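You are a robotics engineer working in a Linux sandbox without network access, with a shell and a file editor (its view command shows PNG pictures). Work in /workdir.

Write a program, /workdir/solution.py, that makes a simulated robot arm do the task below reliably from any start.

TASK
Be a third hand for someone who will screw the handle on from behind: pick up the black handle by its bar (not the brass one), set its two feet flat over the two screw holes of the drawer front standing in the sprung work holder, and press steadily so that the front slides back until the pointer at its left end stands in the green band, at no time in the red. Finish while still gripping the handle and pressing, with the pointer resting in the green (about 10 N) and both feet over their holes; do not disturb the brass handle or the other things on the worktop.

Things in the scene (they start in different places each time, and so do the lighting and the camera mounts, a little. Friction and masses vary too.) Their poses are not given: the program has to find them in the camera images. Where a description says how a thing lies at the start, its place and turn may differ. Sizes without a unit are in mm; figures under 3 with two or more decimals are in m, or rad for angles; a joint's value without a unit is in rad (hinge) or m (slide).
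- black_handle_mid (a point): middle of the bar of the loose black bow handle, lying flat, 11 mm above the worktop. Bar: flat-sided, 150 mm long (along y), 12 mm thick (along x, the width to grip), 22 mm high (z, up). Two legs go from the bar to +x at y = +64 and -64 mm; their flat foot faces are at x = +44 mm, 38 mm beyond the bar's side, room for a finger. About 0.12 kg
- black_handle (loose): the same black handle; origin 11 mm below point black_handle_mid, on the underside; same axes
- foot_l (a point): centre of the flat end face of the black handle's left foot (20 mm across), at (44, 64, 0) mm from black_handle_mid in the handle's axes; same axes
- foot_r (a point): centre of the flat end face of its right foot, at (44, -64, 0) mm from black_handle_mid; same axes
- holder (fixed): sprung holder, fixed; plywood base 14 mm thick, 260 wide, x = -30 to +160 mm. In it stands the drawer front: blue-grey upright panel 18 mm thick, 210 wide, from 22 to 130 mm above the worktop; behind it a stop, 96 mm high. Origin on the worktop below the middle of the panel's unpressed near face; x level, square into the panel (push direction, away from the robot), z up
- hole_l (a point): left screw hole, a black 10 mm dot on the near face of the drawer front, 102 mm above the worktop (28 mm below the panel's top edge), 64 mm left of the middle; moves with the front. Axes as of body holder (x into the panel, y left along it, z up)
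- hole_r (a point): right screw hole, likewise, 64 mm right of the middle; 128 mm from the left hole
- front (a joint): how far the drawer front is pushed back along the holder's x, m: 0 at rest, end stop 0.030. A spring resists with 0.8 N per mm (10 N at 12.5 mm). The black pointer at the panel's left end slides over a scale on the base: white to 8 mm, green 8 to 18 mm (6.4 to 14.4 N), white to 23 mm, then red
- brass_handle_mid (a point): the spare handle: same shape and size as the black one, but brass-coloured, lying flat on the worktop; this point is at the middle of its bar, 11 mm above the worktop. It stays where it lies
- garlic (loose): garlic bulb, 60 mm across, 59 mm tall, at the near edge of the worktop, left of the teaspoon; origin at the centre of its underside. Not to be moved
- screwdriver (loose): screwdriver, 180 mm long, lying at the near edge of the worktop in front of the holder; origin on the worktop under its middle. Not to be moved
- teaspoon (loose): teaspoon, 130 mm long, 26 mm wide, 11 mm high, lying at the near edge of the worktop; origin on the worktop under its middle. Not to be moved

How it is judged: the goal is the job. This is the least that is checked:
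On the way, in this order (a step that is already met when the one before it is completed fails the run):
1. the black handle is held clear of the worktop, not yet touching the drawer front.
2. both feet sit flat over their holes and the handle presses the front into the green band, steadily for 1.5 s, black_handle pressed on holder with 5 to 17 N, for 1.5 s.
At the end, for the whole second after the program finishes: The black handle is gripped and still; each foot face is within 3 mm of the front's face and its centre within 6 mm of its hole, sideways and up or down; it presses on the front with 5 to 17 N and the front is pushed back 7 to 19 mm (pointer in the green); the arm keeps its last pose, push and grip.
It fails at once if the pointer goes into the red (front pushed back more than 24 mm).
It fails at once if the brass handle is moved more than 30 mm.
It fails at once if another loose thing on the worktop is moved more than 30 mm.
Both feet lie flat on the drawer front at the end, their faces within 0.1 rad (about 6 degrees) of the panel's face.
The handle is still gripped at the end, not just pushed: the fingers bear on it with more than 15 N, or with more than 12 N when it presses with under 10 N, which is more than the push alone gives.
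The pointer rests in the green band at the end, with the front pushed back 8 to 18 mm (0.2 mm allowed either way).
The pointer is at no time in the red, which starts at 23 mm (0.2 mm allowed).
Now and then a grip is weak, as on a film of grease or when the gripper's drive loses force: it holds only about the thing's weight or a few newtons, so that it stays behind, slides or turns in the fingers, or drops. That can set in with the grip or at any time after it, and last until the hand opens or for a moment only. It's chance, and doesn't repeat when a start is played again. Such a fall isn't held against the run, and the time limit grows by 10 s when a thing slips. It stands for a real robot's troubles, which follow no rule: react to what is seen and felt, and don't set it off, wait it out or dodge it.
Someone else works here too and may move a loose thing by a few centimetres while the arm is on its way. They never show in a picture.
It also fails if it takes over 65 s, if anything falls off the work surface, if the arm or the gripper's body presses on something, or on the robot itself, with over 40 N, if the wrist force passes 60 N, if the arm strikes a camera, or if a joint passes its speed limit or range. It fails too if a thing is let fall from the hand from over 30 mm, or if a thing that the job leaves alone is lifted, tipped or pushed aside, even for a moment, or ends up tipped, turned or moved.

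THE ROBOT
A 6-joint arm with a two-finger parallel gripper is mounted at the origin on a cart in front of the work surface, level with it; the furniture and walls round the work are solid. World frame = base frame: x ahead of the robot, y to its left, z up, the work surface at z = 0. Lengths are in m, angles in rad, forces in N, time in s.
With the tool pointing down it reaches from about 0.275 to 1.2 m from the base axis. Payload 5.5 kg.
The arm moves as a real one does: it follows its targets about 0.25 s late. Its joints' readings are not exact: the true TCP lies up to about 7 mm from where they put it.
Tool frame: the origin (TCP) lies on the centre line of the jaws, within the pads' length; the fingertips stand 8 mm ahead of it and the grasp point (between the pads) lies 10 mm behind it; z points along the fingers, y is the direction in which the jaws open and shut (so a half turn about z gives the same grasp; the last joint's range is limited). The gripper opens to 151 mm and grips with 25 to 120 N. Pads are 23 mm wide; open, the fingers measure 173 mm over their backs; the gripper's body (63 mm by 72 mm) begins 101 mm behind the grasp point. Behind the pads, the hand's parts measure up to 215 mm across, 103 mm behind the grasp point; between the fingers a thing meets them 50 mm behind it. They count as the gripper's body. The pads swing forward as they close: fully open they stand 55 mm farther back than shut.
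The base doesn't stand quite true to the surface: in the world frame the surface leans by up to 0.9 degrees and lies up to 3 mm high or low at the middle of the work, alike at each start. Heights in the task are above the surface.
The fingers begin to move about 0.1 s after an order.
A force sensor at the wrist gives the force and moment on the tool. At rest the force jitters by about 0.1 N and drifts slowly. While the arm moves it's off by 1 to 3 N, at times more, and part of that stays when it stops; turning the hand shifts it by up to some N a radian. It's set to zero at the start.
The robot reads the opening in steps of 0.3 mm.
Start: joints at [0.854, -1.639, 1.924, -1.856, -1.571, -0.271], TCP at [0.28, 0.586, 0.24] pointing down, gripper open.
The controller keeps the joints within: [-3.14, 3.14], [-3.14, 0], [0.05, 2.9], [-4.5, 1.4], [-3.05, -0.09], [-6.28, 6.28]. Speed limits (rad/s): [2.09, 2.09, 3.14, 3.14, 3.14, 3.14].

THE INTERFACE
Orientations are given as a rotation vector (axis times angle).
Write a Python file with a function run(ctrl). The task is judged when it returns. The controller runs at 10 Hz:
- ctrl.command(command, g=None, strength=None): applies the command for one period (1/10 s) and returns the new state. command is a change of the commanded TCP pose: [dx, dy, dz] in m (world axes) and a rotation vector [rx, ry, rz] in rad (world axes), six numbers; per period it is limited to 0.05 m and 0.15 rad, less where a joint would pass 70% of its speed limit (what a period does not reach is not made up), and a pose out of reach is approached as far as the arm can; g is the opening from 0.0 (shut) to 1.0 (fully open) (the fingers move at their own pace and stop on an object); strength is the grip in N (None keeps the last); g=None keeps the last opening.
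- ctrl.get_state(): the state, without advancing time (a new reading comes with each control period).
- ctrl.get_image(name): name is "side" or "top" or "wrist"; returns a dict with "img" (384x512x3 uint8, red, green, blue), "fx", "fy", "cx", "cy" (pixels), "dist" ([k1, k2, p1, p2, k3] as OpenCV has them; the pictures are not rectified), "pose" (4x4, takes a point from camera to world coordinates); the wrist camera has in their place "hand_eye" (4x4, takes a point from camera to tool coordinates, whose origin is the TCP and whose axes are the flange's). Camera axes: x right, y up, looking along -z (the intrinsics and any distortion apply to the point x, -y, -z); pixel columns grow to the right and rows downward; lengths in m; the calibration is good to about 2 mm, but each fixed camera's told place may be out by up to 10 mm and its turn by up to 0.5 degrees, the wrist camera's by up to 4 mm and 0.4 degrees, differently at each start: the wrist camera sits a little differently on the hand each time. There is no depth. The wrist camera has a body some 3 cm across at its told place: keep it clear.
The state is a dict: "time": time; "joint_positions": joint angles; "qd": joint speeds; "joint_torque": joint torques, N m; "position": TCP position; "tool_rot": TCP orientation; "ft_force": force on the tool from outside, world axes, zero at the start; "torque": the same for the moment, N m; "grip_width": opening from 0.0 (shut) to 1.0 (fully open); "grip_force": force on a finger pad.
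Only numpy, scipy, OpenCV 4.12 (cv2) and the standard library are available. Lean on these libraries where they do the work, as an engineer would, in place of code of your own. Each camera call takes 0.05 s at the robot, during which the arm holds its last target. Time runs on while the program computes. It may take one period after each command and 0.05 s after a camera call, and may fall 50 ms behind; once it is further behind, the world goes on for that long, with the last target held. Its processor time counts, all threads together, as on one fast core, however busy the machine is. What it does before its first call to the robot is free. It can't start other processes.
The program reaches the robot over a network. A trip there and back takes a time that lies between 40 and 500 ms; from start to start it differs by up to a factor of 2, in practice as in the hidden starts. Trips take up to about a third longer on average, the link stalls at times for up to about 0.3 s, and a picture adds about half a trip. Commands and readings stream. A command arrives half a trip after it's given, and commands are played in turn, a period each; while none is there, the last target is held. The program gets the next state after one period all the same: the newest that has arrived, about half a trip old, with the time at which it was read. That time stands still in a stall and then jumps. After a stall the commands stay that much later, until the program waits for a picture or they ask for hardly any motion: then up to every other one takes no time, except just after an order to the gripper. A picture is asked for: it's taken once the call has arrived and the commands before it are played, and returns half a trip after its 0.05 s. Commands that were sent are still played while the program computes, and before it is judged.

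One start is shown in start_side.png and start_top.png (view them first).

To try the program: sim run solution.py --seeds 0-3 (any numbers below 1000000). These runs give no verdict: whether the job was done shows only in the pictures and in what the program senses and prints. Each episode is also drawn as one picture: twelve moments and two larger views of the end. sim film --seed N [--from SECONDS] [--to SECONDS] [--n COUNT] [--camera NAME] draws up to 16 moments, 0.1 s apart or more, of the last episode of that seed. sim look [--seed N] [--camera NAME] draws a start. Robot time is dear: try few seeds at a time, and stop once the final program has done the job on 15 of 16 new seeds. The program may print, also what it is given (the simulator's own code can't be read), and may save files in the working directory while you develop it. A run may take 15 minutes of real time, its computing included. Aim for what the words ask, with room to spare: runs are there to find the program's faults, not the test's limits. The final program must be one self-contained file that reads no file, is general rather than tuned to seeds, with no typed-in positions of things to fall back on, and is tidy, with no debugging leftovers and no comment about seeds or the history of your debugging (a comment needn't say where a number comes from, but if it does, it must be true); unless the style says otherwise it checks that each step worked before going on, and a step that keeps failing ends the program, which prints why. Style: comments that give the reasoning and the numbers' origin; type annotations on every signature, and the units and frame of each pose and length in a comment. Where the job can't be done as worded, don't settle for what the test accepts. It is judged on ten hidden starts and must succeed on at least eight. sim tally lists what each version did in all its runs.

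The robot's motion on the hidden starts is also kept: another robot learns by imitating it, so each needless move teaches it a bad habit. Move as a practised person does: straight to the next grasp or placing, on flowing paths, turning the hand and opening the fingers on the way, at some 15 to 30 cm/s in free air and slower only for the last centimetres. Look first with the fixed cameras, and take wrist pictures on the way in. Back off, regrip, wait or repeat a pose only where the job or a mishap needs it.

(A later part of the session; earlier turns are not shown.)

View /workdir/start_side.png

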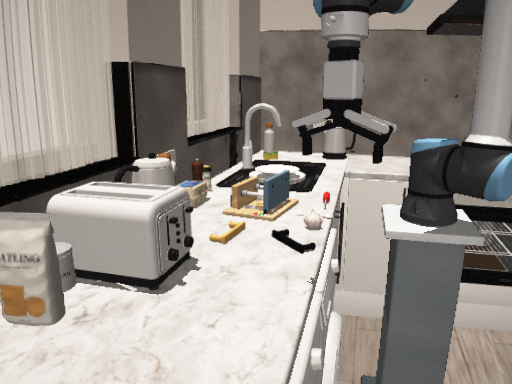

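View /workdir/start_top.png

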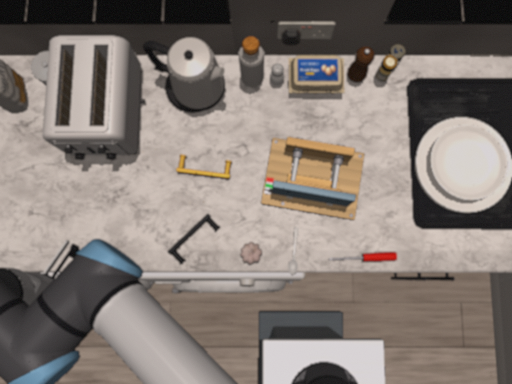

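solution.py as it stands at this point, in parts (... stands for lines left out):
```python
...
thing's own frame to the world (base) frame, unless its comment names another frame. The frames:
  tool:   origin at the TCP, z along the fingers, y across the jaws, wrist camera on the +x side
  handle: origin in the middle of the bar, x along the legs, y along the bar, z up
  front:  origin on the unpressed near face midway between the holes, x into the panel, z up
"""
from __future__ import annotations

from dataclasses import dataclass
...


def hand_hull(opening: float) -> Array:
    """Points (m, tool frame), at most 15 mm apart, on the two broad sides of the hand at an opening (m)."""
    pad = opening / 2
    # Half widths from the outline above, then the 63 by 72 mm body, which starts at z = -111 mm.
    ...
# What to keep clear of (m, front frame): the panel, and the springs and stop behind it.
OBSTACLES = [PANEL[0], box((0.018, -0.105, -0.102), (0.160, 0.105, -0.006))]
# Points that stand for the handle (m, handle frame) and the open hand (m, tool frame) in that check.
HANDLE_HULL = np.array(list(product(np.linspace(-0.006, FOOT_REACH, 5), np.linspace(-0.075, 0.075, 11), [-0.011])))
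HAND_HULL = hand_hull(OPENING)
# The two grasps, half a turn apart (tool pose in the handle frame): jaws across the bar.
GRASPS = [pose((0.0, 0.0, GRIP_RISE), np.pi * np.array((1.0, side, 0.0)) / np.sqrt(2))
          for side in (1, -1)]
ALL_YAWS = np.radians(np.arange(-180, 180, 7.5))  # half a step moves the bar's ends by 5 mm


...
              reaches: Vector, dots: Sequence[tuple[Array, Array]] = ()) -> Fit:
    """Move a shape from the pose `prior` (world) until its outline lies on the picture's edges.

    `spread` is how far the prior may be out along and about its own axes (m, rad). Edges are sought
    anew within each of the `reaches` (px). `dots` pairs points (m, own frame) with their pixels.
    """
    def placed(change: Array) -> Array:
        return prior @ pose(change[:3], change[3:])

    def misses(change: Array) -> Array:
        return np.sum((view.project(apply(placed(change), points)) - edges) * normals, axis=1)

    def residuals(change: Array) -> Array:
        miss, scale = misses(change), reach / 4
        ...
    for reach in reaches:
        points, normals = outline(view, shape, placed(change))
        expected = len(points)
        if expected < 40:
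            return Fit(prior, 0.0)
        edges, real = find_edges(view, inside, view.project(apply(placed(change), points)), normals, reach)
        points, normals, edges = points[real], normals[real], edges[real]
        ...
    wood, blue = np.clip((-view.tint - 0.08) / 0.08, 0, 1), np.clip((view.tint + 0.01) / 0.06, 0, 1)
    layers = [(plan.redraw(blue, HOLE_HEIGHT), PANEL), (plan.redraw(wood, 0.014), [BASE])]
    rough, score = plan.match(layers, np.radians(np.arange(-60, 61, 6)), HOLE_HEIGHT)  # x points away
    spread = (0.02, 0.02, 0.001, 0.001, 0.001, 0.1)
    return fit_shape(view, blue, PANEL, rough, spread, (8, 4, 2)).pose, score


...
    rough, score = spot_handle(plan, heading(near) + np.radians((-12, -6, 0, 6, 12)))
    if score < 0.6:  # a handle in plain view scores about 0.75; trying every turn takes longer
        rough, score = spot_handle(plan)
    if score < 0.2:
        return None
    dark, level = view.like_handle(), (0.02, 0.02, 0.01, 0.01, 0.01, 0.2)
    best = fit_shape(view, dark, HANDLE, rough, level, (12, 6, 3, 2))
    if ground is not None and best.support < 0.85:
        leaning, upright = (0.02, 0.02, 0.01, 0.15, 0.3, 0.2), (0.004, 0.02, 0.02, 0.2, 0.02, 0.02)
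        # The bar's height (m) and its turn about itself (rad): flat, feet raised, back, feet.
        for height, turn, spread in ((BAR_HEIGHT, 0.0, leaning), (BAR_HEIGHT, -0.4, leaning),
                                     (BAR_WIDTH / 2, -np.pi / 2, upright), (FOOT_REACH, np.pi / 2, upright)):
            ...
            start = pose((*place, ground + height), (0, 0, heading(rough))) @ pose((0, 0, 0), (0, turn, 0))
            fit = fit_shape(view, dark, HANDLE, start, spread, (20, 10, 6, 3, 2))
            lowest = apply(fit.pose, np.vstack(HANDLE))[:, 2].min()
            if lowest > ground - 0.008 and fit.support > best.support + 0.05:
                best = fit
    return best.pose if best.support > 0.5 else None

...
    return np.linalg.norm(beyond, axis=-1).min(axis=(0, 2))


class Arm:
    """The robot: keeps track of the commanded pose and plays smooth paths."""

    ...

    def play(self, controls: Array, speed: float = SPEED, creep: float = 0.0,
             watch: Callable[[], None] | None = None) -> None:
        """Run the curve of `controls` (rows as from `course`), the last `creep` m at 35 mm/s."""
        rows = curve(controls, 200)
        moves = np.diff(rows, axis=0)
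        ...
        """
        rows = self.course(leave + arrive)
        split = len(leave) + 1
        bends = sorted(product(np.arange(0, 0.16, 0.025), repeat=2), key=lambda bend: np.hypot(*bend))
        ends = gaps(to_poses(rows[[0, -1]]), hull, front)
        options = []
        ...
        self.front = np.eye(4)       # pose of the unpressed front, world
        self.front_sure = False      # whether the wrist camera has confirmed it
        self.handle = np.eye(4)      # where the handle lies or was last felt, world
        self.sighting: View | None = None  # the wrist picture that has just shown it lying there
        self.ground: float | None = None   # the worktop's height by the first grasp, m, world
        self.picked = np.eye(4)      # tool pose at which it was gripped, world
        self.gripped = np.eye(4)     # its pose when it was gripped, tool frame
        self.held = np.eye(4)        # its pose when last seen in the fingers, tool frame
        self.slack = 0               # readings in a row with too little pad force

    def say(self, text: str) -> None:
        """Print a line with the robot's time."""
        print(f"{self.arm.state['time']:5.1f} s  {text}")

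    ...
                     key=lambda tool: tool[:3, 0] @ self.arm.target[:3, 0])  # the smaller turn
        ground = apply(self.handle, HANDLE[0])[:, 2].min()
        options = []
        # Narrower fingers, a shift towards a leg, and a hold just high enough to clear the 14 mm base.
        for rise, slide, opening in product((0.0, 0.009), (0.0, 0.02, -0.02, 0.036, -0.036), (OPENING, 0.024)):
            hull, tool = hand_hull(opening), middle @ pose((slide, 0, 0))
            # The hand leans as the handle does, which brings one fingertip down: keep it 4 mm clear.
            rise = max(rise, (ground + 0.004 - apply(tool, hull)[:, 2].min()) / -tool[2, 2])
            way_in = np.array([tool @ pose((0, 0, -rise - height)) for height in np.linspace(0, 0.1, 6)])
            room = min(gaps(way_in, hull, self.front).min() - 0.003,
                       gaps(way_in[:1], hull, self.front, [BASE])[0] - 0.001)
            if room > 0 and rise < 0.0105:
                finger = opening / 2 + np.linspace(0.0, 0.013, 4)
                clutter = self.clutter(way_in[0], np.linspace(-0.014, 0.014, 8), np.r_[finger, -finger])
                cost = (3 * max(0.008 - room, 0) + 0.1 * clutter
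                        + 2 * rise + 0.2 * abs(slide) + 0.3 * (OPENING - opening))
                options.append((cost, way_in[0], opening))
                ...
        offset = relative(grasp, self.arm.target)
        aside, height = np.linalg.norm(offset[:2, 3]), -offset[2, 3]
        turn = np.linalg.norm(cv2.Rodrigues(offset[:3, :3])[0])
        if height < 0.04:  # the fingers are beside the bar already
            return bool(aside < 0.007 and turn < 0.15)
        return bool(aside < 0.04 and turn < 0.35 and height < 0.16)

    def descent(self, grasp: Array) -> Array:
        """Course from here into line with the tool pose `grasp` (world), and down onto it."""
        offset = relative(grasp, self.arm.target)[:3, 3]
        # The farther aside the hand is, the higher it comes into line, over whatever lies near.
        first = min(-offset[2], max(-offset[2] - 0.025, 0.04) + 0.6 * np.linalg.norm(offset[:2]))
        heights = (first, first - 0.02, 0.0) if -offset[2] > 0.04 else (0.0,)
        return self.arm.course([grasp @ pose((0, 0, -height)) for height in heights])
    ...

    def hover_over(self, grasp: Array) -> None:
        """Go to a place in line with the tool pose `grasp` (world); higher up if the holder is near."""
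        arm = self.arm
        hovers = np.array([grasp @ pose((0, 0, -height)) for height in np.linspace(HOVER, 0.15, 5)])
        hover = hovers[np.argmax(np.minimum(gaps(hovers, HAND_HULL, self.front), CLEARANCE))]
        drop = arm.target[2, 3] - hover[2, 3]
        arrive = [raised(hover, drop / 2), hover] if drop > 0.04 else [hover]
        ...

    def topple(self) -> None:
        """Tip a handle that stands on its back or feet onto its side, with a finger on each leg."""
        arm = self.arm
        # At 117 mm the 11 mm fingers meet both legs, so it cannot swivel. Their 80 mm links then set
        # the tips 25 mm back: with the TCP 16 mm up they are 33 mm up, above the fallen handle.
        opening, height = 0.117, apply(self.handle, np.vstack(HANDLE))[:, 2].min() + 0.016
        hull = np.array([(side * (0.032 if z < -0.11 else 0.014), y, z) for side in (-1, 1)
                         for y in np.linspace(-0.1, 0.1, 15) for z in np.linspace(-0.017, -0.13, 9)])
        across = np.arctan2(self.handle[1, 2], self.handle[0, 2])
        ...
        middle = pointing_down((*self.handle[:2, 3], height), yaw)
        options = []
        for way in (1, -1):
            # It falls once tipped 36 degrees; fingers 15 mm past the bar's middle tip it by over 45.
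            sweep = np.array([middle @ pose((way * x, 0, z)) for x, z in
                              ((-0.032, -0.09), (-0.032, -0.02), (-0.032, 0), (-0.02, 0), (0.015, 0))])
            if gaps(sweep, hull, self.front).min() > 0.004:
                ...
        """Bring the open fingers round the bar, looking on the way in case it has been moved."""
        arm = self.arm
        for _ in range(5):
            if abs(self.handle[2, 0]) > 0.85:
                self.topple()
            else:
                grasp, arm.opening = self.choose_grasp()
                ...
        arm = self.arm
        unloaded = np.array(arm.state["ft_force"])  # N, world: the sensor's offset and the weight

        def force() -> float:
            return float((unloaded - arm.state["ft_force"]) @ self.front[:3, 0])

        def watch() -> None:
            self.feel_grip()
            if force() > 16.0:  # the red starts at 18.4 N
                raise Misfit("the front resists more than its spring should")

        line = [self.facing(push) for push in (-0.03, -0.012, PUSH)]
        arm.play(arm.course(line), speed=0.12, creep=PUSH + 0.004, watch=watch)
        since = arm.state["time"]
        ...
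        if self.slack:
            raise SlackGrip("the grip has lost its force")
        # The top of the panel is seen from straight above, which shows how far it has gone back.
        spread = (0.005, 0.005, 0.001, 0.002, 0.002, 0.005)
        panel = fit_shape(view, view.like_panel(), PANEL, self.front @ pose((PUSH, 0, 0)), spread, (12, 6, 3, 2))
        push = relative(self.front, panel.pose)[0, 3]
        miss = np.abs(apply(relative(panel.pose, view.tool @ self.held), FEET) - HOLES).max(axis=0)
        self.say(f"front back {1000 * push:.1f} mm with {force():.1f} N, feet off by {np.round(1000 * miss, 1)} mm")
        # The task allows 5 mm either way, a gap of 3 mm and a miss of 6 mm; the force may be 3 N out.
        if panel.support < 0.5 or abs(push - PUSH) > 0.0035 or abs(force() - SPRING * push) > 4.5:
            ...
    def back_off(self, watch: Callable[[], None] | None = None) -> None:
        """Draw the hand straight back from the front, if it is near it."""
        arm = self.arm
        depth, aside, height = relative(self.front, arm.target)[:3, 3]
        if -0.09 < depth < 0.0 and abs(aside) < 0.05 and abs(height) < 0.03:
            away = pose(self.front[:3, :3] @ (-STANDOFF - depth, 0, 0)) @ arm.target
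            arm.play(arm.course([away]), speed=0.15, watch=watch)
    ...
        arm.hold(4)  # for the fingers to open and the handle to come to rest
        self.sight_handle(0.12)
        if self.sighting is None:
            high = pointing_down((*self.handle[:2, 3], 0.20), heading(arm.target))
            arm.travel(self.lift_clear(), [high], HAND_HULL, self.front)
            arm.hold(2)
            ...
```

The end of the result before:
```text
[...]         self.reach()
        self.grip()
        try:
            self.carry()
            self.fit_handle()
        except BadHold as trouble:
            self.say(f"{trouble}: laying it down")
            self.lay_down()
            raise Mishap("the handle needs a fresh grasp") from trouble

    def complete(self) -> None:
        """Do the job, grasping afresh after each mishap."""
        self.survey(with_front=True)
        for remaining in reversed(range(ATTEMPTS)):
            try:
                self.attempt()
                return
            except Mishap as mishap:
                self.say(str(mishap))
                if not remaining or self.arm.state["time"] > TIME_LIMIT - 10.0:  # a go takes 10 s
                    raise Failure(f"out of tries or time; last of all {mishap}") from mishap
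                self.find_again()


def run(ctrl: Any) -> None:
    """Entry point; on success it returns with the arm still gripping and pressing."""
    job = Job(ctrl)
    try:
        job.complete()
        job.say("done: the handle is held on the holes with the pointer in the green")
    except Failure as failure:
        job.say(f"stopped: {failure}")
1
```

```bash
cd /workdir; python3 - <<'E'
s=open('solution.py').read()
def rep(a,b):
    global s
    assert s.count(a)==1,(s.count(a),a)
    s=s.replace(a,b)
rep('''  front:  origin on the unpressed near face midway between the holes, x into the panel, z up
''','''  front:  origin on the unpressed near face midway between the holes, x into the panel, z up
A "spread" is how far a pose may be out: along its own x, y, z (m), then about them (rad).
''')
rep('at most 15 mm apart, on the two broad sides of the hand at an opening (m)."""','closer than the panel is thick, on the hand\'s broad sides at an opening (m)."""')
rep('"""Points (m, tool frame), closer','"""Points (m, tool frame), spaced closer')
rep('''"""Points (m, tool frame), spaced closer than the panel is thick, on the hand's broad sides at an opening (m)."""''','''"""Points (m, tool frame) on the hand's two broad sides at an opening (m).

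    They lie closer together than the panel is thick, so that it cannot pass between them.
    """''')
rep('''HANDLE_HULL = np.array(list(product(np.linspace(-0.006, FOOT_REACH, 5), np.linspace(-0.075, 0.075, 11), [-0.011])))''','''HANDLE_HULL = np.array(list(product(np.linspace(-0.006, FOOT_REACH, 5), np.linspace(-0.075, 0.075, 11),
                                    [-BAR_HEIGHT])))''')
rep("7.5))  # half a step","7.5))  # rad; half a step")
rep('''    `spread` is how far the prior may be out along and about its own axes (m, rad). Edges are sought
    anew within each of the `reaches` (px). `dots` pairs points (m, own frame) with their pixels.''','''    `spread` is that of the prior. Edges are sought anew within each of the `reaches` (px). `dots`
    pairs points (m, own frame) with their pixels, which count as good to a quarter of a pixel.''')
rep('''    def placed(change: Array) -> Array:
''','''    def placed(change: Array) -> Array:
        """Pose (world) for a change (m, rad) in the prior's frame."""
''')
rep('''    def misses(change: Array) -> Array:
''','''    def misses(change: Array) -> Array:
        """Distances (px) from the outline to the edges found."""
''')
rep("        if expected < 40:\n","        if expected < 40:  # hardly in view\n")
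rep("    spread = (0.02, 0.02, 0.001, 0.001, 0.001, 0.1)\n","    spread = (0.02, 0.02, 0.001, 0.001, 0.001, 0.1)  # from so far only place and yaw can be seen\n")
rep('''    if score < 0.2:
        return None
    dark, level = view.like_handle(), (0.02, 0.02, 0.01, 0.01, 0.01, 0.2)
''','''    if score < 0.2:
        return None
    dark = view.like_handle()
    level = (0.02, 0.02, 0.01, 0.01, 0.01, 0.2)  # spread: the height reads up to 10 mm out
''')
rep('''    if ground is not None and best.support < 0.85:
        leaning, upright = (0.02, 0.02, 0.01, 0.15, 0.3, 0.2), (0.004, 0.02, 0.02, 0.2, 0.02, 0.02)
''','''    if ground is not None and best.support < 0.85:  # lying flat it has over 0.9
        leaning, upright = (0.02, 0.02, 0.01, 0.15, 0.3, 0.2), (0.004, 0.02, 0.02, 0.2, 0.02, 0.02)  # spreads
''')
rep("fit.support > best.support + 0.05:\n","fit.support > best.support + 0.05:  # possible, and better\n")
rep('''        self.sighting: View | None = None  # the wrist picture that has just shown it lying there
        self.ground: float | None = None   # the worktop's height by the first grasp, m, world
''','')
rep('''too little pad force
''','''too little pad force
        self.sighting: View | None = None  # the wrist picture that has just shown the handle lying
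        self.ground: float | None = None   # the worktop's height at the first grasp, m, world
''')
rep("        # Narrower fingers, a shift towards a leg, and a hold just high enough to clear the 14 mm base.\n","        # The ways out (m): a hold high enough to clear the 14 mm base, a shift along the bar that\n        # keeps the pads 8 mm from a leg, and narrower fingers.\n")
rep("            room = min(gaps(way_in, hull","            # Room (m) beyond the least that will do: 3 mm to the panel, 1 mm to the base.\n            room = min(gaps(way_in, hull")
rep("            if room > 0 and rise < 0.0105:\n","            if room > 0 and rise < 0.0105:  # any higher and under 5 mm of the bar is gripped\n")
rep("                cost = (3 * max","                # Hitting something weighs most, then a shallow hold; the plain grasp costs nothing.\n                cost = (3 * max")
rep('''        if height < 0.04:  # the fingers are beside the bar already
''','''        if height < 0.04:  # the fingers are about the bar already, so only their play is left
''')
rep("        return bool(aside < 0.04 and turn < 0.35 and height < 0.16)","        return bool(aside < 0.04 and turn < 0.35 and height < 0.16)  # from farther it is seen badly")
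rep("        # The farther aside the hand is, the higher it comes into line, over whatever lies near.\n","        # Heights (m, along the fingers). The farther aside the hand is, the higher it comes into\n        # line, over whatever lies near.\n")
rep('''        # At 117 mm the 11 mm fingers meet both legs, so it cannot swivel. Their 80 mm links then set
        # the tips 25 mm back: with the TCP 16 mm up they are 33 mm up, above the fallen handle.
''','''        # Opened to 117 mm the 11 mm fingers meet both legs, so it cannot swivel. On an arc that sets
        # the tips 55 mm back when fully open they are then 25 mm back: with the TCP 16 mm above the
        # worktop they are 33 mm above it, clear of the fallen handle.
''')
rep("        hull = np.array([(side * (0.032 if z < -0.11 else 0.014)","        # The hand at that opening (m, tool frame).\n        hull = np.array([(side * (0.032 if z < -0.11 else 0.014)")
rep("            # It falls once tipped 36 degrees; fingers 15 mm past the bar's middle tip it by over 45.\n","            # Down 32 mm to one side and across (m, tool x and z). Going by its shape it falls at\n            # about 36 degrees; fingers 15 mm past the bar's middle tip it by over 45.\n")
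rep("self.handle[2, 0]) > 0.85:\n","self.handle[2, 0]) > 0.85:  # the legs point up or down\n")
rep('''        arm = self.arm
        arm.travel([arm.target @ pose((0, 0, -0.11))]''','''        arm = self.arm
        # Heading for 110 mm straight up, the curve is above the other things before it swings out.
        arm.travel([arm.target @ pose((0, 0, -0.11))]''')
rep('''        def force() -> float:
''','''        def force() -> float:
            """The push (N) along the front's x."""
''')
rep("        line = [self.facing(push)","        # In line 20 mm before the face, creeping from 4 mm before it. The spring is soft and the\n        # face is known to about 1 mm, so the depth sets the force better than the sensor could.\n        line = [self.facing(push)")
rep("        spread = (0.005, 0.005, 0.001, 0.002, 0.002, 0.005)\n        panel = fit_shape(view, view.like_panel(), PANEL, self.front @ pose((PUSH, 0, 0)), spread, (12, 6, 3, 2))","        spread, pressed = (0.005, 0.005, 0.001, 0.002, 0.002, 0.005), self.front @ pose((PUSH, 0, 0))\n        panel = fit_shape(view, view.like_panel(), PANEL, pressed, spread, (12, 6, 3, 2))")
rep('''        self.say(f"front back {1000 * push:.1f} mm with {force():.1f} N, feet off by {np.round(1000 * miss, 1)} mm")''','''        self.say(f"front back {1000 * push:.1f} mm with {force():.1f} N, "
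                 f"feet off by {np.round(1000 * miss, 1)} mm in depth, sideways and height")''')
rep("relative(self.front, arm.target)[:3, 3]\n","relative(self.front, arm.target)[:3, 3]  # m, front frame\n")
rep("            high = pointing_down(","            # From 0.2 m up the wrist camera takes in about half a metre of worktop.\n            high = pointing_down(")
rep('''class Arm:''','''class Arm:''')
rep('''the last `creep` m at 35 mm/s."""''','''at `speed` (m/s).

        The last `creep` m are run at 35 mm/s. `watch` is called after each period and may raise.
        """''')
rep('''(rows as from `course`), at''','''(rows as from `course`) at''')
rep("        bends = sorted(","        # How far (m) to pull the middle of the way back from the front and up; least first.\n        bends = sorted(")
open('solution.py','w').write(s)
E
awk 'length>115' solution.py; sed -n 295,695p solution.py; python3 -m pyflakes solution.py 2>&1 | head
```

```bash
cd /workdir; sim run solution.py --seeds 100-107 | grep -v drawn
```

```text
        stops = np.arange(1.0, arc[-1], 2.0)  # a point every 2 px
        side = np.searchsorted(arc, stops) - 1
        points.append(np.column_stack([np.interp(stops, arc, axis) for axis in part[ring].T]))
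        normals.append(sides[side][:, ::-1] * (1, -1) / lengths[side, None])
    points, normals = np.vstack(points), np.vstack(normals)
    pixels = view.project(apply(frame, points))
    covered = view.silhouette(shape, frame) | view.hidden
    seen = (sample(covered, pixels + 2.5 * normals, 1) == 0) & (sample(view.hidden, pixels, 1) == 0)
    return points[seen], normals[seen]


def find_edges(view: View, inside: Array, pixels: Array, normals: Array, reach: float) -> tuple[Array, Array]:
    """Edge pixels within `reach` px along the normals, and which of them are real.

    The fall of the `inside` map picks the edge, so that shadows are passed over; the colour
    gradient round it then places the edge to a fraction of a pixel.
    """
    steps = np.arange(-reach - 2.0, reach + 2.1, 0.5)
    lines = pixels[:, None] + steps[:, None] * normals[:, None]
    profile = sample(inside, lines, np.nan)
    fall = np.nan_to_num(profile[:, 2:-6] - profile[:, 6:-2])
    best = np.argmax(fall * (1 - 0.3 * (steps[4:-4] / reach) ** 2), axis=1)  # nearer is likelier
    window = best[:, None] + np.arange(1, 7)
    gradient = np.sum(np.diff(sample(view.rgb, lines), axis=1) ** 2, axis=2) + 1e-6
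    shift = np.average(steps[window] + 0.25, weights=np.take_along_axis(gradient, window, 1), axis=1)
    return pixels + shift[:, None] * normals, fall[np.arange(len(best)), best] > 0.3


@dataclass
class Fit:
    """A shape fitted to a picture."""
    pose: Array     # world
    support: float  # share of the visible outline that lies within 1 px of an edge


def fit_shape(view: View, inside: Array, shape: list[Array], prior: Array, spread: Vector,
              reaches: Vector, dots: Sequence[tuple[Array, Array]] = ()) -> Fit:
    """Move a shape from the pose `prior` (world) until its outline lies on the picture's edges.

    `spread` is that of the prior. Edges are sought anew within each of the `reaches` (px). `dots`
    pairs points (m, own frame) with their pixels, which count as good to a quarter of a pixel.
    """
    def placed(change: Array) -> Array:
        """Pose (world) for a change (m, rad) in the prior's frame."""
        return prior @ pose(change[:3], change[3:])

    def misses(change: Array) -> Array:
        """Distances (px) from the outline to the edges found."""
        return np.sum((view.project(apply(placed(change), points)) - edges) * normals, axis=1)

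    def residuals(change: Array) -> Array:
        miss, scale = misses(change), reach / 4
        # A Cauchy loss on the edges alone: stray ones must not pull, the prior and the dots must.
        robust = np.sign(miss) * scale * np.sqrt(np.log1p((miss / scale) ** 2))
        marks = [4.0 * (view.project(apply(placed(change), point)) - pixel) for point, pixel in dots]
        return np.concatenate([robust, change / spread, *marks])

    change = np.zeros(6)
    for reach in reaches:
        points, normals = outline(view, shape, placed(change))
        expected = len(points)
        if expected < 40:  # hardly in view
            return Fit(prior, 0.0)
        edges, real = find_edges(view, inside, view.project(apply(placed(change), points)), normals, reach)
        points, normals, edges = points[real], normals[real], edges[real]
        change = least_squares(residuals, change, x_scale=[0.001] * 3 + [0.01] * 3,
                               method="lm", xtol=1e-3, ftol=1e-3).x
    return Fit(placed(change), float(np.sum(np.abs(misses(change)) < 1.0) / expected))


def whole_plan(view: View, cell: float) -> Plan:
    """A plan of all that a fixed camera sees, with the given cell size (m)."""
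    rows, columns = view.value.shape
    middle, side = view.locate(np.array([(columns / 2, rows / 2), (0, rows / 2)]), 0.0)
    return Plan(view, middle, float(np.linalg.norm(side - middle)), cell)


def spot_handle(plan: Plan, yaws: Array = ALL_YAWS) -> tuple[Array, float]:
    """Rough pose (world) of the lying black handle at the best of the `yaws` (rad), and its score."""
    value = plan.redraw(plan.view.value, BAR_HEIGHT)
    # Dark against its surroundings and under 35 mm wide: that leaves out brass and broad shadows.
    width = int(0.035 / plan.cell) | 1
    ground = cv2.morphologyEx(value, cv2.MORPH_CLOSE, np.ones((width, width)))
    thin = np.clip((ground - value) / (0.7 * ground + 15), 0, 1)
    thin *= plan.redraw(np.ones_like(plan.view.value), BAR_HEIGHT) > 0.99
    return plan.match([(thin, HANDLE)], yaws, BAR_HEIGHT)


def spot_front(plan: Plan) -> tuple[Array, float]:
    """Pose (world) of the front in the top picture, as a blue strip on a wooden base; its score."""
    view = plan.view
    # From above, the tint of the wood is below -0.16 and that of the panel 0.05 or more.
    wood, blue = np.clip((-view.tint - 0.08) / 0.08, 0, 1), np.clip((view.tint + 0.01) / 0.06, 0, 1)
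    layers = [(plan.redraw(blue, HOLE_HEIGHT), PANEL), (plan.redraw(wood, 0.014), [BASE])]
    rough, score = plan.match(layers, np.radians(np.arange(-60, 61, 6)), HOLE_HEIGHT)  # x points away
    spread = (0.02, 0.02, 0.001, 0.001, 0.001, 0.1)  # from so far only place and yaw can be seen
    return fit_shape(view, blue, PANEL, rough, spread, (8, 4, 2)).pose, score


def find_lying_handle(view: View, near: Array, radius: float, ground: float | None) -> Array | None:
    """Pose (world) of the handle in a wrist picture, within `radius` (m) of the pose `near` (world).

    It starts flat. Once it has been gripped the worktop's height `ground` (m, world) is known, and
    it may have fallen: onto something, onto its back or onto its feet.
    """
    plan = Plan(view, near[:2, 3], radius + 0.08, 0.003)
    rough, score = spot_handle(plan, heading(near) + np.radians((-12, -6, 0, 6, 12)))
    if score < 0.6:  # a handle in plain view scores about 0.75; trying every turn takes longer
        rough, score = spot_handle(plan)
    if score < 0.2:
        return None
    dark = view.like_handle()
    level = (0.02, 0.02, 0.01, 0.01, 0.01, 0.2)  # spread: the height reads up to 10 mm out
    best = fit_shape(view, dark, HANDLE, rough, level, (12, 6, 3, 2))
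    if ground is not None and best.support < 0.85:  # lying flat it has over 0.9
        leaning, upright = (0.02, 0.02, 0.01, 0.15, 0.3, 0.2), (0.004, 0.02, 0.02, 0.2, 0.02, 0.02)  # spreads
        # The bar's height (m) and its turn about itself (rad): flat, feet raised, back, feet.
        for height, turn, spread in ((BAR_HEIGHT, 0.0, leaning), (BAR_HEIGHT, -0.4, leaning),
                                     (BAR_WIDTH / 2, -np.pi / 2, upright), (FOOT_REACH, np.pi / 2, upright)):
            place = view.locate(view.project(rough[None, :3, 3]), ground + height)[0]
            start = pose((*place, ground + height), (0, 0, heading(rough))) @ pose((0, 0, 0), (0, turn, 0))
            fit = fit_shape(view, dark, HANDLE, start, spread, (20, 10, 6, 3, 2))
            lowest = apply(fit.pose, np.vstack(HANDLE))[:, 2].min()
            if lowest > ground - 0.008 and fit.support > best.support + 0.05:  # possible, and better
                best = fit
    return best.pose if best.support > 0.5 else None


def find_held_handle(view: View, expected: Array, known: bool) -> Array | None:
    """Pose of the gripped handle (tool frame) near the one `expected` (tool frame).

    If that was `known` from an earlier picture, it stands unless a moved handle fits clearly better:
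    against the dark front too little of the outline shows to measure the pose anew.
    """
    dark, prior = view.like_handle(), view.tool @ expected
    # Between the flat pads it can only slide and turn about their normal; the rest is camera error.
    spread = np.array((0.004, 0.010, 0.008, 0.04, 0.007, 0.010))
    fit = max((fit_shape(view, dark, HANDLE, prior, spread, reaches) for reaches in ((4, 2), (16, 8, 4, 2))),
              key=lambda fit: fit.support)
    if known:
        unmoved = fit_shape(view, dark, HANDLE, prior, spread / 20, (2, 2))
        if unmoved.support > fit.support - 0.04:
            fit = unmoved
    return relative(view.tool, fit.pose) if fit.support > 0.45 else None


def find_hole(view: View, expected: Array) -> Array | None:
    """Pixel at the middle of the black dot within 8 px of the pixel `expected`, if one shows."""
    grid = np.round(expected) + np.dstack(np.meshgrid(np.arange(-24, 25), np.arange(-24, 25)))
    value = cv2.GaussianBlur(sample(view.value, grid), (3, 3), 0)
    # The dot is under 13 px wide. Glare may leave it only a fifth darker than the face round it.
    depth = cv2.morphologyEx(value, cv2.MORPH_BLACKHAT, np.ones((15, 15)))
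    _, peak, _, (column, row) = cv2.minMaxLoc(depth[16:33, 16:33])
    _, labels, stats, _ = cv2.connectedComponentsWithStats(np.uint8(depth > peak / 2))
    label = labels[row + 16, column + 16]
    width, height, area = stats[label, 2:]
    if peak < 5 or area < 20 or width > 14 or height > 24:
        return None
    return np.average(grid[labels == label], weights=depth[labels == label] - peak / 2, axis=0)


def find_front(view: View, rough: Array) -> tuple[Fit, bool]:
    """The front as fitted to a wrist picture, and whether the holes confirm the fit."""
    inside = view.like_panel()
    # Slide the expected silhouette over the picture first: `rough` (world) may be 50 px out.
    evidence = np.pad((inside - 0.4) * (1 - view.hidden), 50)
    scores = cv2.matchTemplate(np.float32(evidence), np.float32(view.silhouette(PANEL, rough)), cv2.TM_CCORR)
    pixel = view.project(rough[:3, 3]) + cv2.minMaxLoc(scores)[3] - 50
    start = pose((*view.locate(pixel[None], rough[2, 3])[0], rough[2, 3]), (0, 0, heading(rough)))
    spread = (0.02, 0.02, 0.01, 0.015, 0.015, 0.1)  # the worktop leans by up to 0.016 rad
    fit = fit_shape(view, inside, PANEL, start, spread, (20, 10, 4))
    pixels = [find_hole(view, expected) for expected in view.project(apply(fit.pose, HOLES))]
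    dots = [(hole, pixel) for hole, pixel in zip(HOLES, pixels) if pixel is not None]
    fit = fit_shape(view, inside, PANEL, fit.pose, spread, (4, 2), dots)
    agreeing = sum(np.linalg.norm(view.project(apply(fit.pose, hole)) - pixel) < 1.0 for hole, pixel in dots)
    # One hole will do if nearly all the outline fits too, since that also gives the scale.
    return fit, bool((agreeing == 2 and fit.support > 0.5) or (agreeing == 1 and fit.support > 0.85))


# ---------------------------------------------------------------- motion

def to_poses(course: Array) -> Array:
    """Poses (world) from rows of x, y, z (m) and yaw, pitch, roll (rad)."""
    poses = np.tile(np.eye(4), (len(course), 1, 1))
    poses[:, :3, :3] = Rotation.from_euler("ZYX", course[:, 3:]).as_matrix()
    poses[:, :3, 3] = course[:, :3]
    return poses


def curve(controls: Array, count: int) -> Array:
    """Rows along the smooth curve that joins the end rows and cuts the corners at the others."""
    degree = min(2, len(controls) - 1)
    knots = np.r_[[0.0] * degree, np.linspace(0, 1, len(controls) - degree + 1), [1.0] * degree]
    return BSpline(knots, controls, degree)(np.linspace(0, 1, count))


def gaps(poses: Array, hull: Array, front: Array, boxes: list[Array] = OBSTACLES) -> Array:
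    """Distance (m) from the points `hull` (tool frame) to `boxes` (front frame) at each tool pose (world)."""
    local = relative(front, poses)
    points = hull @ local[:, :3, :3].transpose(0, 2, 1) + local[:, None, :3, 3]
    beyond = [np.maximum(np.maximum(part.min(0) - points, points - part.max(0)), 0) for part in boxes]
    return np.linalg.norm(beyond, axis=-1).min(axis=(0, 2))


class Arm:
    """The robot: keeps track of the commanded pose and plays smooth paths."""

    def __init__(self, ctrl: Any) -> None:
        self.ctrl = ctrl
        self.state = ctrl.get_state()
        self.target = self.measured()     # commanded tool pose, world
        self.recent = np.zeros((10, 6))   # the last commands (m, rad, world), newest first
        self.opening: float | None = None  # ordered opening, m

    def measured(self) -> Array:
        """Tool pose (world) by the newest reading."""
        return pose(self.state["position"], self.state["tool_rot"])

    def width(self) -> float:
        """Gap between the pads (m): the reading falls short of it by a measured 0.08 mm per N."""
        return self.state["grip_width"] * FULL_OPENING + 8e-5 * self.state["grip_force"]

    def step(self, goal: Array) -> None:
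        """Command the tool pose `goal` (world) for one period."""
        turn = Rotation.from_matrix(goal[:3, :3] @ self.target[:3, :3].T).as_rotvec()
        change = np.r_[goal[:3, 3] - self.target[:3, 3], turn]
        g = None if self.opening is None else self.opening / FULL_OPENING
        self.state = self.ctrl.command(change, g=g, strength=STRENGTH)
        self.target, self.recent = goal, np.vstack([change, self.recent[:-1]])

    def hold(self, periods: int, watch: Callable[[], None] | None = None) -> None:
        """Keep the target; `watch` is called after each period and may raise."""
        for _ in range(periods):
            self.step(self.target)
            if watch:
                watch()

    def look(self) -> View:
        """Take a wrist picture, allowing for how far the arm still trails its target."""
        # The picture is taken as the last command ends. By the arm's measured response (0.09 s dead
        # time, 0.145 s time constant) all of that command is still to come, 0.66 of the one before,
        # and each earlier one half as much as the next.
        lag = np.r_[1.0, 0.66 * 0.5 ** np.arange(len(self.recent) - 1)] @ self.recent
        shot = self.ctrl.get_image("wrist")
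        self.state = self.ctrl.get_state()
        # About half the lag is left when the picture arrives. If not, the link stalled and the
        # picture's place is unknown: let the arm arrive and take another.
        if np.linalg.norm(self.target[:3, 3] - self.state["position"] - lag[:3] / 2) > 0.002:
            self.hold(3)
            shot = self.ctrl.get_image("wrist")
            self.state = self.ctrl.get_state()
            tool = self.measured()
        else:
            tool = pose(self.target[:3, 3] - lag[:3], -lag[3:])
            tool[:3, :3] = tool[:3, :3] @ self.target[:3, :3]
        self.recent = np.vstack([np.zeros((2, 6)), self.recent[:-2]])  # a call takes about 2 periods
        return View(shot, tool, self.width())

    def course(self, waypoints: list[Array]) -> Array:
        """Rows of x, y, z (m), yaw, pitch, roll (rad), world, from the target through tool poses."""
        poses = np.array([self.target, *waypoints])
        angles = np.unwrap(Rotation.from_matrix(poses[:, :3, :3]).as_euler("ZYX"), axis=0)
        # Pointing down, the last joint turns against the yaw and with the swing round the base.
        # Go the long way round if the short one ends within 0.5 rad of its limit.
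        bearing = np.arctan2(poses[:, 1, 3], poses[:, 0, 3])
        joint = self.state["joint_positions"][5] - (angles[:, 0] - angles[0, 0]) + bearing - bearing[0]
        if abs(joint[-1]) > 5.8:
            angles[np.abs(angles[:, 0] - angles[0, 0]) > 0.01, 0] += np.sign(joint[-1]) * 2 * np.pi
        return np.c_[poses[:, :3, 3], angles]

    def play(self, controls: Array, speed: float = SPEED, creep: float = 0.0,
             watch: Callable[[], None] | None = None) -> None:
        """Run the curve of `controls` (rows as from `course`) at `speed` (m/s).

        The last `creep` m are run at 35 mm/s. `watch` is called after each period and may raise.
        """
        rows = curve(controls, 200)
        moves = np.diff(rows, axis=0)
        lengths = np.maximum(np.linalg.norm(moves[:, :3], axis=1),
                             TURN_RADIUS * np.linalg.norm(moves[:, 3:], axis=1)) + 1e-9
        done = np.cumsum(lengths) - lengths / 2
        left = lengths.sum() - done
        speeds = np.minimum(np.sqrt(2 * ACCELERATION * np.minimum(done, left)), speed)
        speeds = np.minimum(speeds, np.sqrt(0.035 ** 2 + 2 * ACCELERATION * np.maximum(left - creep, 0)))
        times = np.r_[0.0, np.cumsum(lengths / speeds)]
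        ticks = np.linspace(0, times[-1], int(np.ceil(times[-1] / PERIOD)) + 1)[1:]
        for goal in to_poses(np.column_stack([np.interp(ticks, times, column) for column in rows.T])):
            self.step(goal)
            if watch:
                watch()

    def travel(self, leave: list[Array], arrive: list[Array], hull: Array, front: Array,
               creep: float = 0.0, watch: Callable[[], None] | None = None) -> None:
        """Go by the tool poses `leave` and `arrive` (world), bending the way between round the holder.

        `hull` (m, tool frame) is what must stay clear; `front` is the front's pose (world).
        """
        rows = self.course(leave + arrive)
        split = len(leave) + 1
        # How far (m) to pull the middle of the way back from the front and up; least first.
        bends = sorted(product(np.arange(0, 0.16, 0.025), repeat=2), key=lambda bend: np.hypot(*bend))
        ends = gaps(to_poses(rows[[0, -1]]), hull, front)
        options = []
        for back, up in bends:
            via = rows[split - 1:split + 1].mean(axis=0)
            via[:3] += (0, 0, up) - back * front[:3, 0]
            controls = np.insert(rows, split, via, axis=0)
            path = curve(controls, 40)
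            # Close to an end that is itself near the holder, the full clearance cannot be had.
            to_ends = np.linalg.norm(path[:, None, :3] - rows[[0, -1], :3], axis=2)
            wanted = np.minimum(CLEARANCE, (ends + np.maximum(to_ends - 0.1, 0)).min(axis=1) - 0.002)
            gap = gaps(to_poses(path), hull, front)
            options.append((max((wanted - gap).max(), 0.0), gap.min(), controls))
            if options[-1][0] == 0.0:
                break
        _, narrowest, controls = min(options, key=lambda option: option[0])
        if narrowest < min(0.004, ends[0] - 0.001):
            raise Failure("there is no clear way round the holder")
        self.play(controls, creep=creep, watch=watch)


# ---------------------------------------------------------------- the job

class Job:
    """The steps of the job and what is known between them."""

    def __init__(self, ctrl: Any) -> None:
        self.arm = Arm(ctrl)
        self.home = self.arm.target  # tool pose that leaves the top camera a clear view, world
        self.front = np.eye(4)       # pose of the unpressed front, world
        self.front_sure = False      # whether the wrist camera has confirmed it
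        self.handle = np.eye(4)      # where the handle lies or was last felt, world
        self.picked = np.eye(4)      # tool pose at which it was gripped, world
        self.gripped = np.eye(4)     # its pose when it was gripped, tool frame
        self.held = np.eye(4)        # its pose when last seen in the fingers, tool frame
        self.slack = 0               # readings in a row with too little pad force
        self.sighting: View | None = None  # the wrist picture that has just shown the handle lying
        self.ground: float | None = None   # the worktop's height at the first grasp, m, world

    def say(self, text: str) -> None:
        """Print a line with the robot's time."""
        print(f"{self.arm.state['time']:5.1f} s  {text}")

    def survey(self, with_front: bool) -> None:
        """Find the handle, and the front if asked, with the top camera."""
        for _ in range(3):
            view = View(self.arm.ctrl.get_image("top"))
            self.handle, score = spot_handle(whole_plan(view, 0.004))
            if with_front:
                self.front, front_score = spot_front(whole_plan(view, 0.007))
                score = min(score, front_score)
            if score > 0.3:  # in plain view both score 0.5 to 0.8
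                return
        raise Failure("the top camera does not show the black handle and the holder")

    def sight_handle(self, radius: float) -> None:
        """Look with the wrist camera within `radius` (m) of where the handle is thought to lie."""
        view = self.arm.look()
        found = find_lying_handle(view, self.handle, radius, self.ground)
        self.sighting = None if found is None else view
        if found is None:
            return
        self.handle = found
        if not self.front_sure and gaps((found @ GRASPS[0])[None], HAND_HULL, self.front)[0] < CLEARANCE:
            self.sight_front(view, 0.8)  # this close, the top camera's word is not enough

    def sight_front(self, view: View, least: float) -> None:
        """Take the front's pose from a wrist picture if the holes or `least` of its outline agree."""
        fit, self.front_sure = find_front(view, self.front)
        if self.front_sure or fit.support > least:
            self.front = fit.pose

    def clutter(self, tool: Array, xs: Array, ys: Array) -> float:
        """Share of brass, wood or red on a grid (m, tool frame) with the tool at the given pose (world)."""
        if self.sighting is None:
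            return 0.0
        pixels = self.sighting.project(apply(tool, np.array(list(product(xs, ys, [0.0])))))
        return float(np.mean(sample(self.sighting.tint, pixels) < -0.2))

    def choose_grasp(self) -> tuple[Array, float]:
        """Tool pose (world) and opening (m): on the middle of the bar unless something is in the way."""
        middle = max((self.handle @ grasp for grasp in GRASPS),
                     key=lambda tool: tool[:3, 0] @ self.arm.target[:3, 0])  # the smaller turn
        ground = apply(self.handle, HANDLE[0])[:, 2].min()
        options = []
        # The ways out (m): a hold high enough to clear the 14 mm base, a shift along the bar that
        # keeps the pads 8 mm from a leg, and narrower fingers.
        for rise, slide, opening in product((0.0, 0.009), (0.0, 0.02, -0.02, 0.036, -0.036), (OPENING, 0.024)):
            hull, tool = hand_hull(opening), middle @ pose((slide, 0, 0))
            # The hand leans as the handle does, which brings one fingertip down: keep it 4 mm clear.
            rise = max(rise, (ground + 0.004 - apply(tool, hull)[:, 2].min()) / -tool[2, 2])
            way_in = np.array([tool @ pose((0, 0, -rise - height)) for height in np.linspace(0, 0.1, 6)])
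            # Room (m) beyond the least that will do: 3 mm to the panel, 1 mm to the base.
            room = min(gaps(way_in, hull, self.front).min() - 0.003,
                       gaps(way_in[:1], hull, self.front, [BASE])[0] - 0.001)
            if room > 0 and rise < 0.0105:  # any higher and under 5 mm of the bar is gripped
                finger = opening / 2 + np.linspace(0.0, 0.013, 4)
                clutter = self.clutter(way_in[0], np.linspace(-0.014, 0.014, 8), np.r_[finger, -finger])
                # Hitting something weighs most, then a shallow hold; the plain grasp costs nothing.
                cost = (3 * max(0.008 - room, 0) + 0.1 * clutter
                        + 2 * rise + 0.2 * abs(slide) + 0.3 * (OPENING - opening))
```

```text
seed 100: ran (11.4 s, 0.51 s of it while the program computed)
  peaks (forces smoothed over 0.04 s; joint_speed as a share of its limit): {'wrist_N': 15.65, 'joint_speed': 0.43}
  printed:
     10.1 s  front back 13.0 mm with 10.5 N, feet off by [0.4 1.8 0.3] mm in depth, sideways and height
     10.1 s  done: the handle is held on the holes with the pointer in the green
seed 101: ran (16.01 s, 0.52 s of it while the program computed)
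  peaks (forces smoothed over 0.04 s; joint_speed as a share of its limit): {'wrist_N': 12.29, 'joint_speed': 0.26}
  printed:
      9.9 s  the grip has lost its force: backing off
     14.7 s  front back 12.8 mm with 9.4 N, feet off by [0.2 0.2 0.2] mm in depth, sideways and height
     14.7 s  done: the handle is held on the holes with the pointer in the green
seed 102: ran (12.49 s, 0.44 s of it while the program computed)
  peaks (forces smoothed over 0.04 s; joint_speed as a share of its limit): {'wrist_N': 13.14, 'joint_speed': 0.31}; upsets: ['black_handle was moved 26 mm at 1.8 s']
  printed:
     11.2 s  front back 13.0 mm with 9.7 N, feet off by [0.2 0.4 0.2] mm in depth, sideways and height
     11.2 s  done: the handle is held on the holes with the pointer in the green
seed 103: ran (14.82 s, 0.63 s of it while the program computed)
  peaks (forces smoothed over 0.04 s; joint_speed as a share of its limit): {'wrist_N': 20.86, 'joint_speed': 0.56}; upsets: ['black_handle was moved 18 mm at 1.7 s']
  printed:
      4.9 s  the grip has lost its force: laying it down
      5.1 s  the handle has slipped out of the fingers
     13.5 s  front back 12.8 mm with 9.8 N, feet off by [0.3 0.4 0.1] mm in depth, sideways and height
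     13.5 s  done: the handle is held on the holes with the pointer in the green
seed 104: ran (12.12 s, 0.41 s of it while the program computed)
  peaks (forces smoothed over 0.04 s; joint_speed as a share of its limit): {'wrist_N': 18.03, 'joint_speed': 0.46}
  printed:
     10.7 s  front back 12.8 mm with 9.1 N, feet off by [0.2 0.1 0.1] mm in depth, sideways and height
     10.7 s  done: the handle is held on the holes with the pointer in the green
seed 105: ran (12.54 s, 0.42 s of it while the program computed)
  peaks (forces smoothed over 0.04 s; joint_speed as a share of its limit): {'wrist_N': 13.78, 'joint_speed': 0.53}; upsets: ['black_handle was moved 29 mm at 2.0 s']
  printed:
     11.2 s  front back 12.7 mm with 9.1 N, feet off by [0.2 0.  0.3] mm in depth, sideways and height
     11.2 s  done: the handle is held on the holes with the pointer in the green
seed 106: ran (11.95 s, 0.42 s of it while the program computed)
  peaks (forces smoothed over 0.04 s; joint_speed as a share of its limit): {'wrist_N': 13.21, 'joint_speed': 0.57}
  printed:
     10.6 s  front back 12.2 mm with 7.9 N, feet off by [0.9 3.5 0.9] mm in depth, sideways and height
     10.6 s  done: the handle is held on the holes with the pointer in the green
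seed 107: ran (12.65 s, 0.42 s of it while the program computed)
  peaks (forces smoothed over 0.04 s; joint_speed as a share of its limit): {'wrist_N': 12.86, 'joint_speed': 0.55}
  printed:
     11.3 s  front back 13.0 mm with 9.5 N, feet off by [0.2 0.3 0. ] mm in depth, sideways and height
     11.3 s  done: the handle is held on the holes with the pointer in the green
8 run
```

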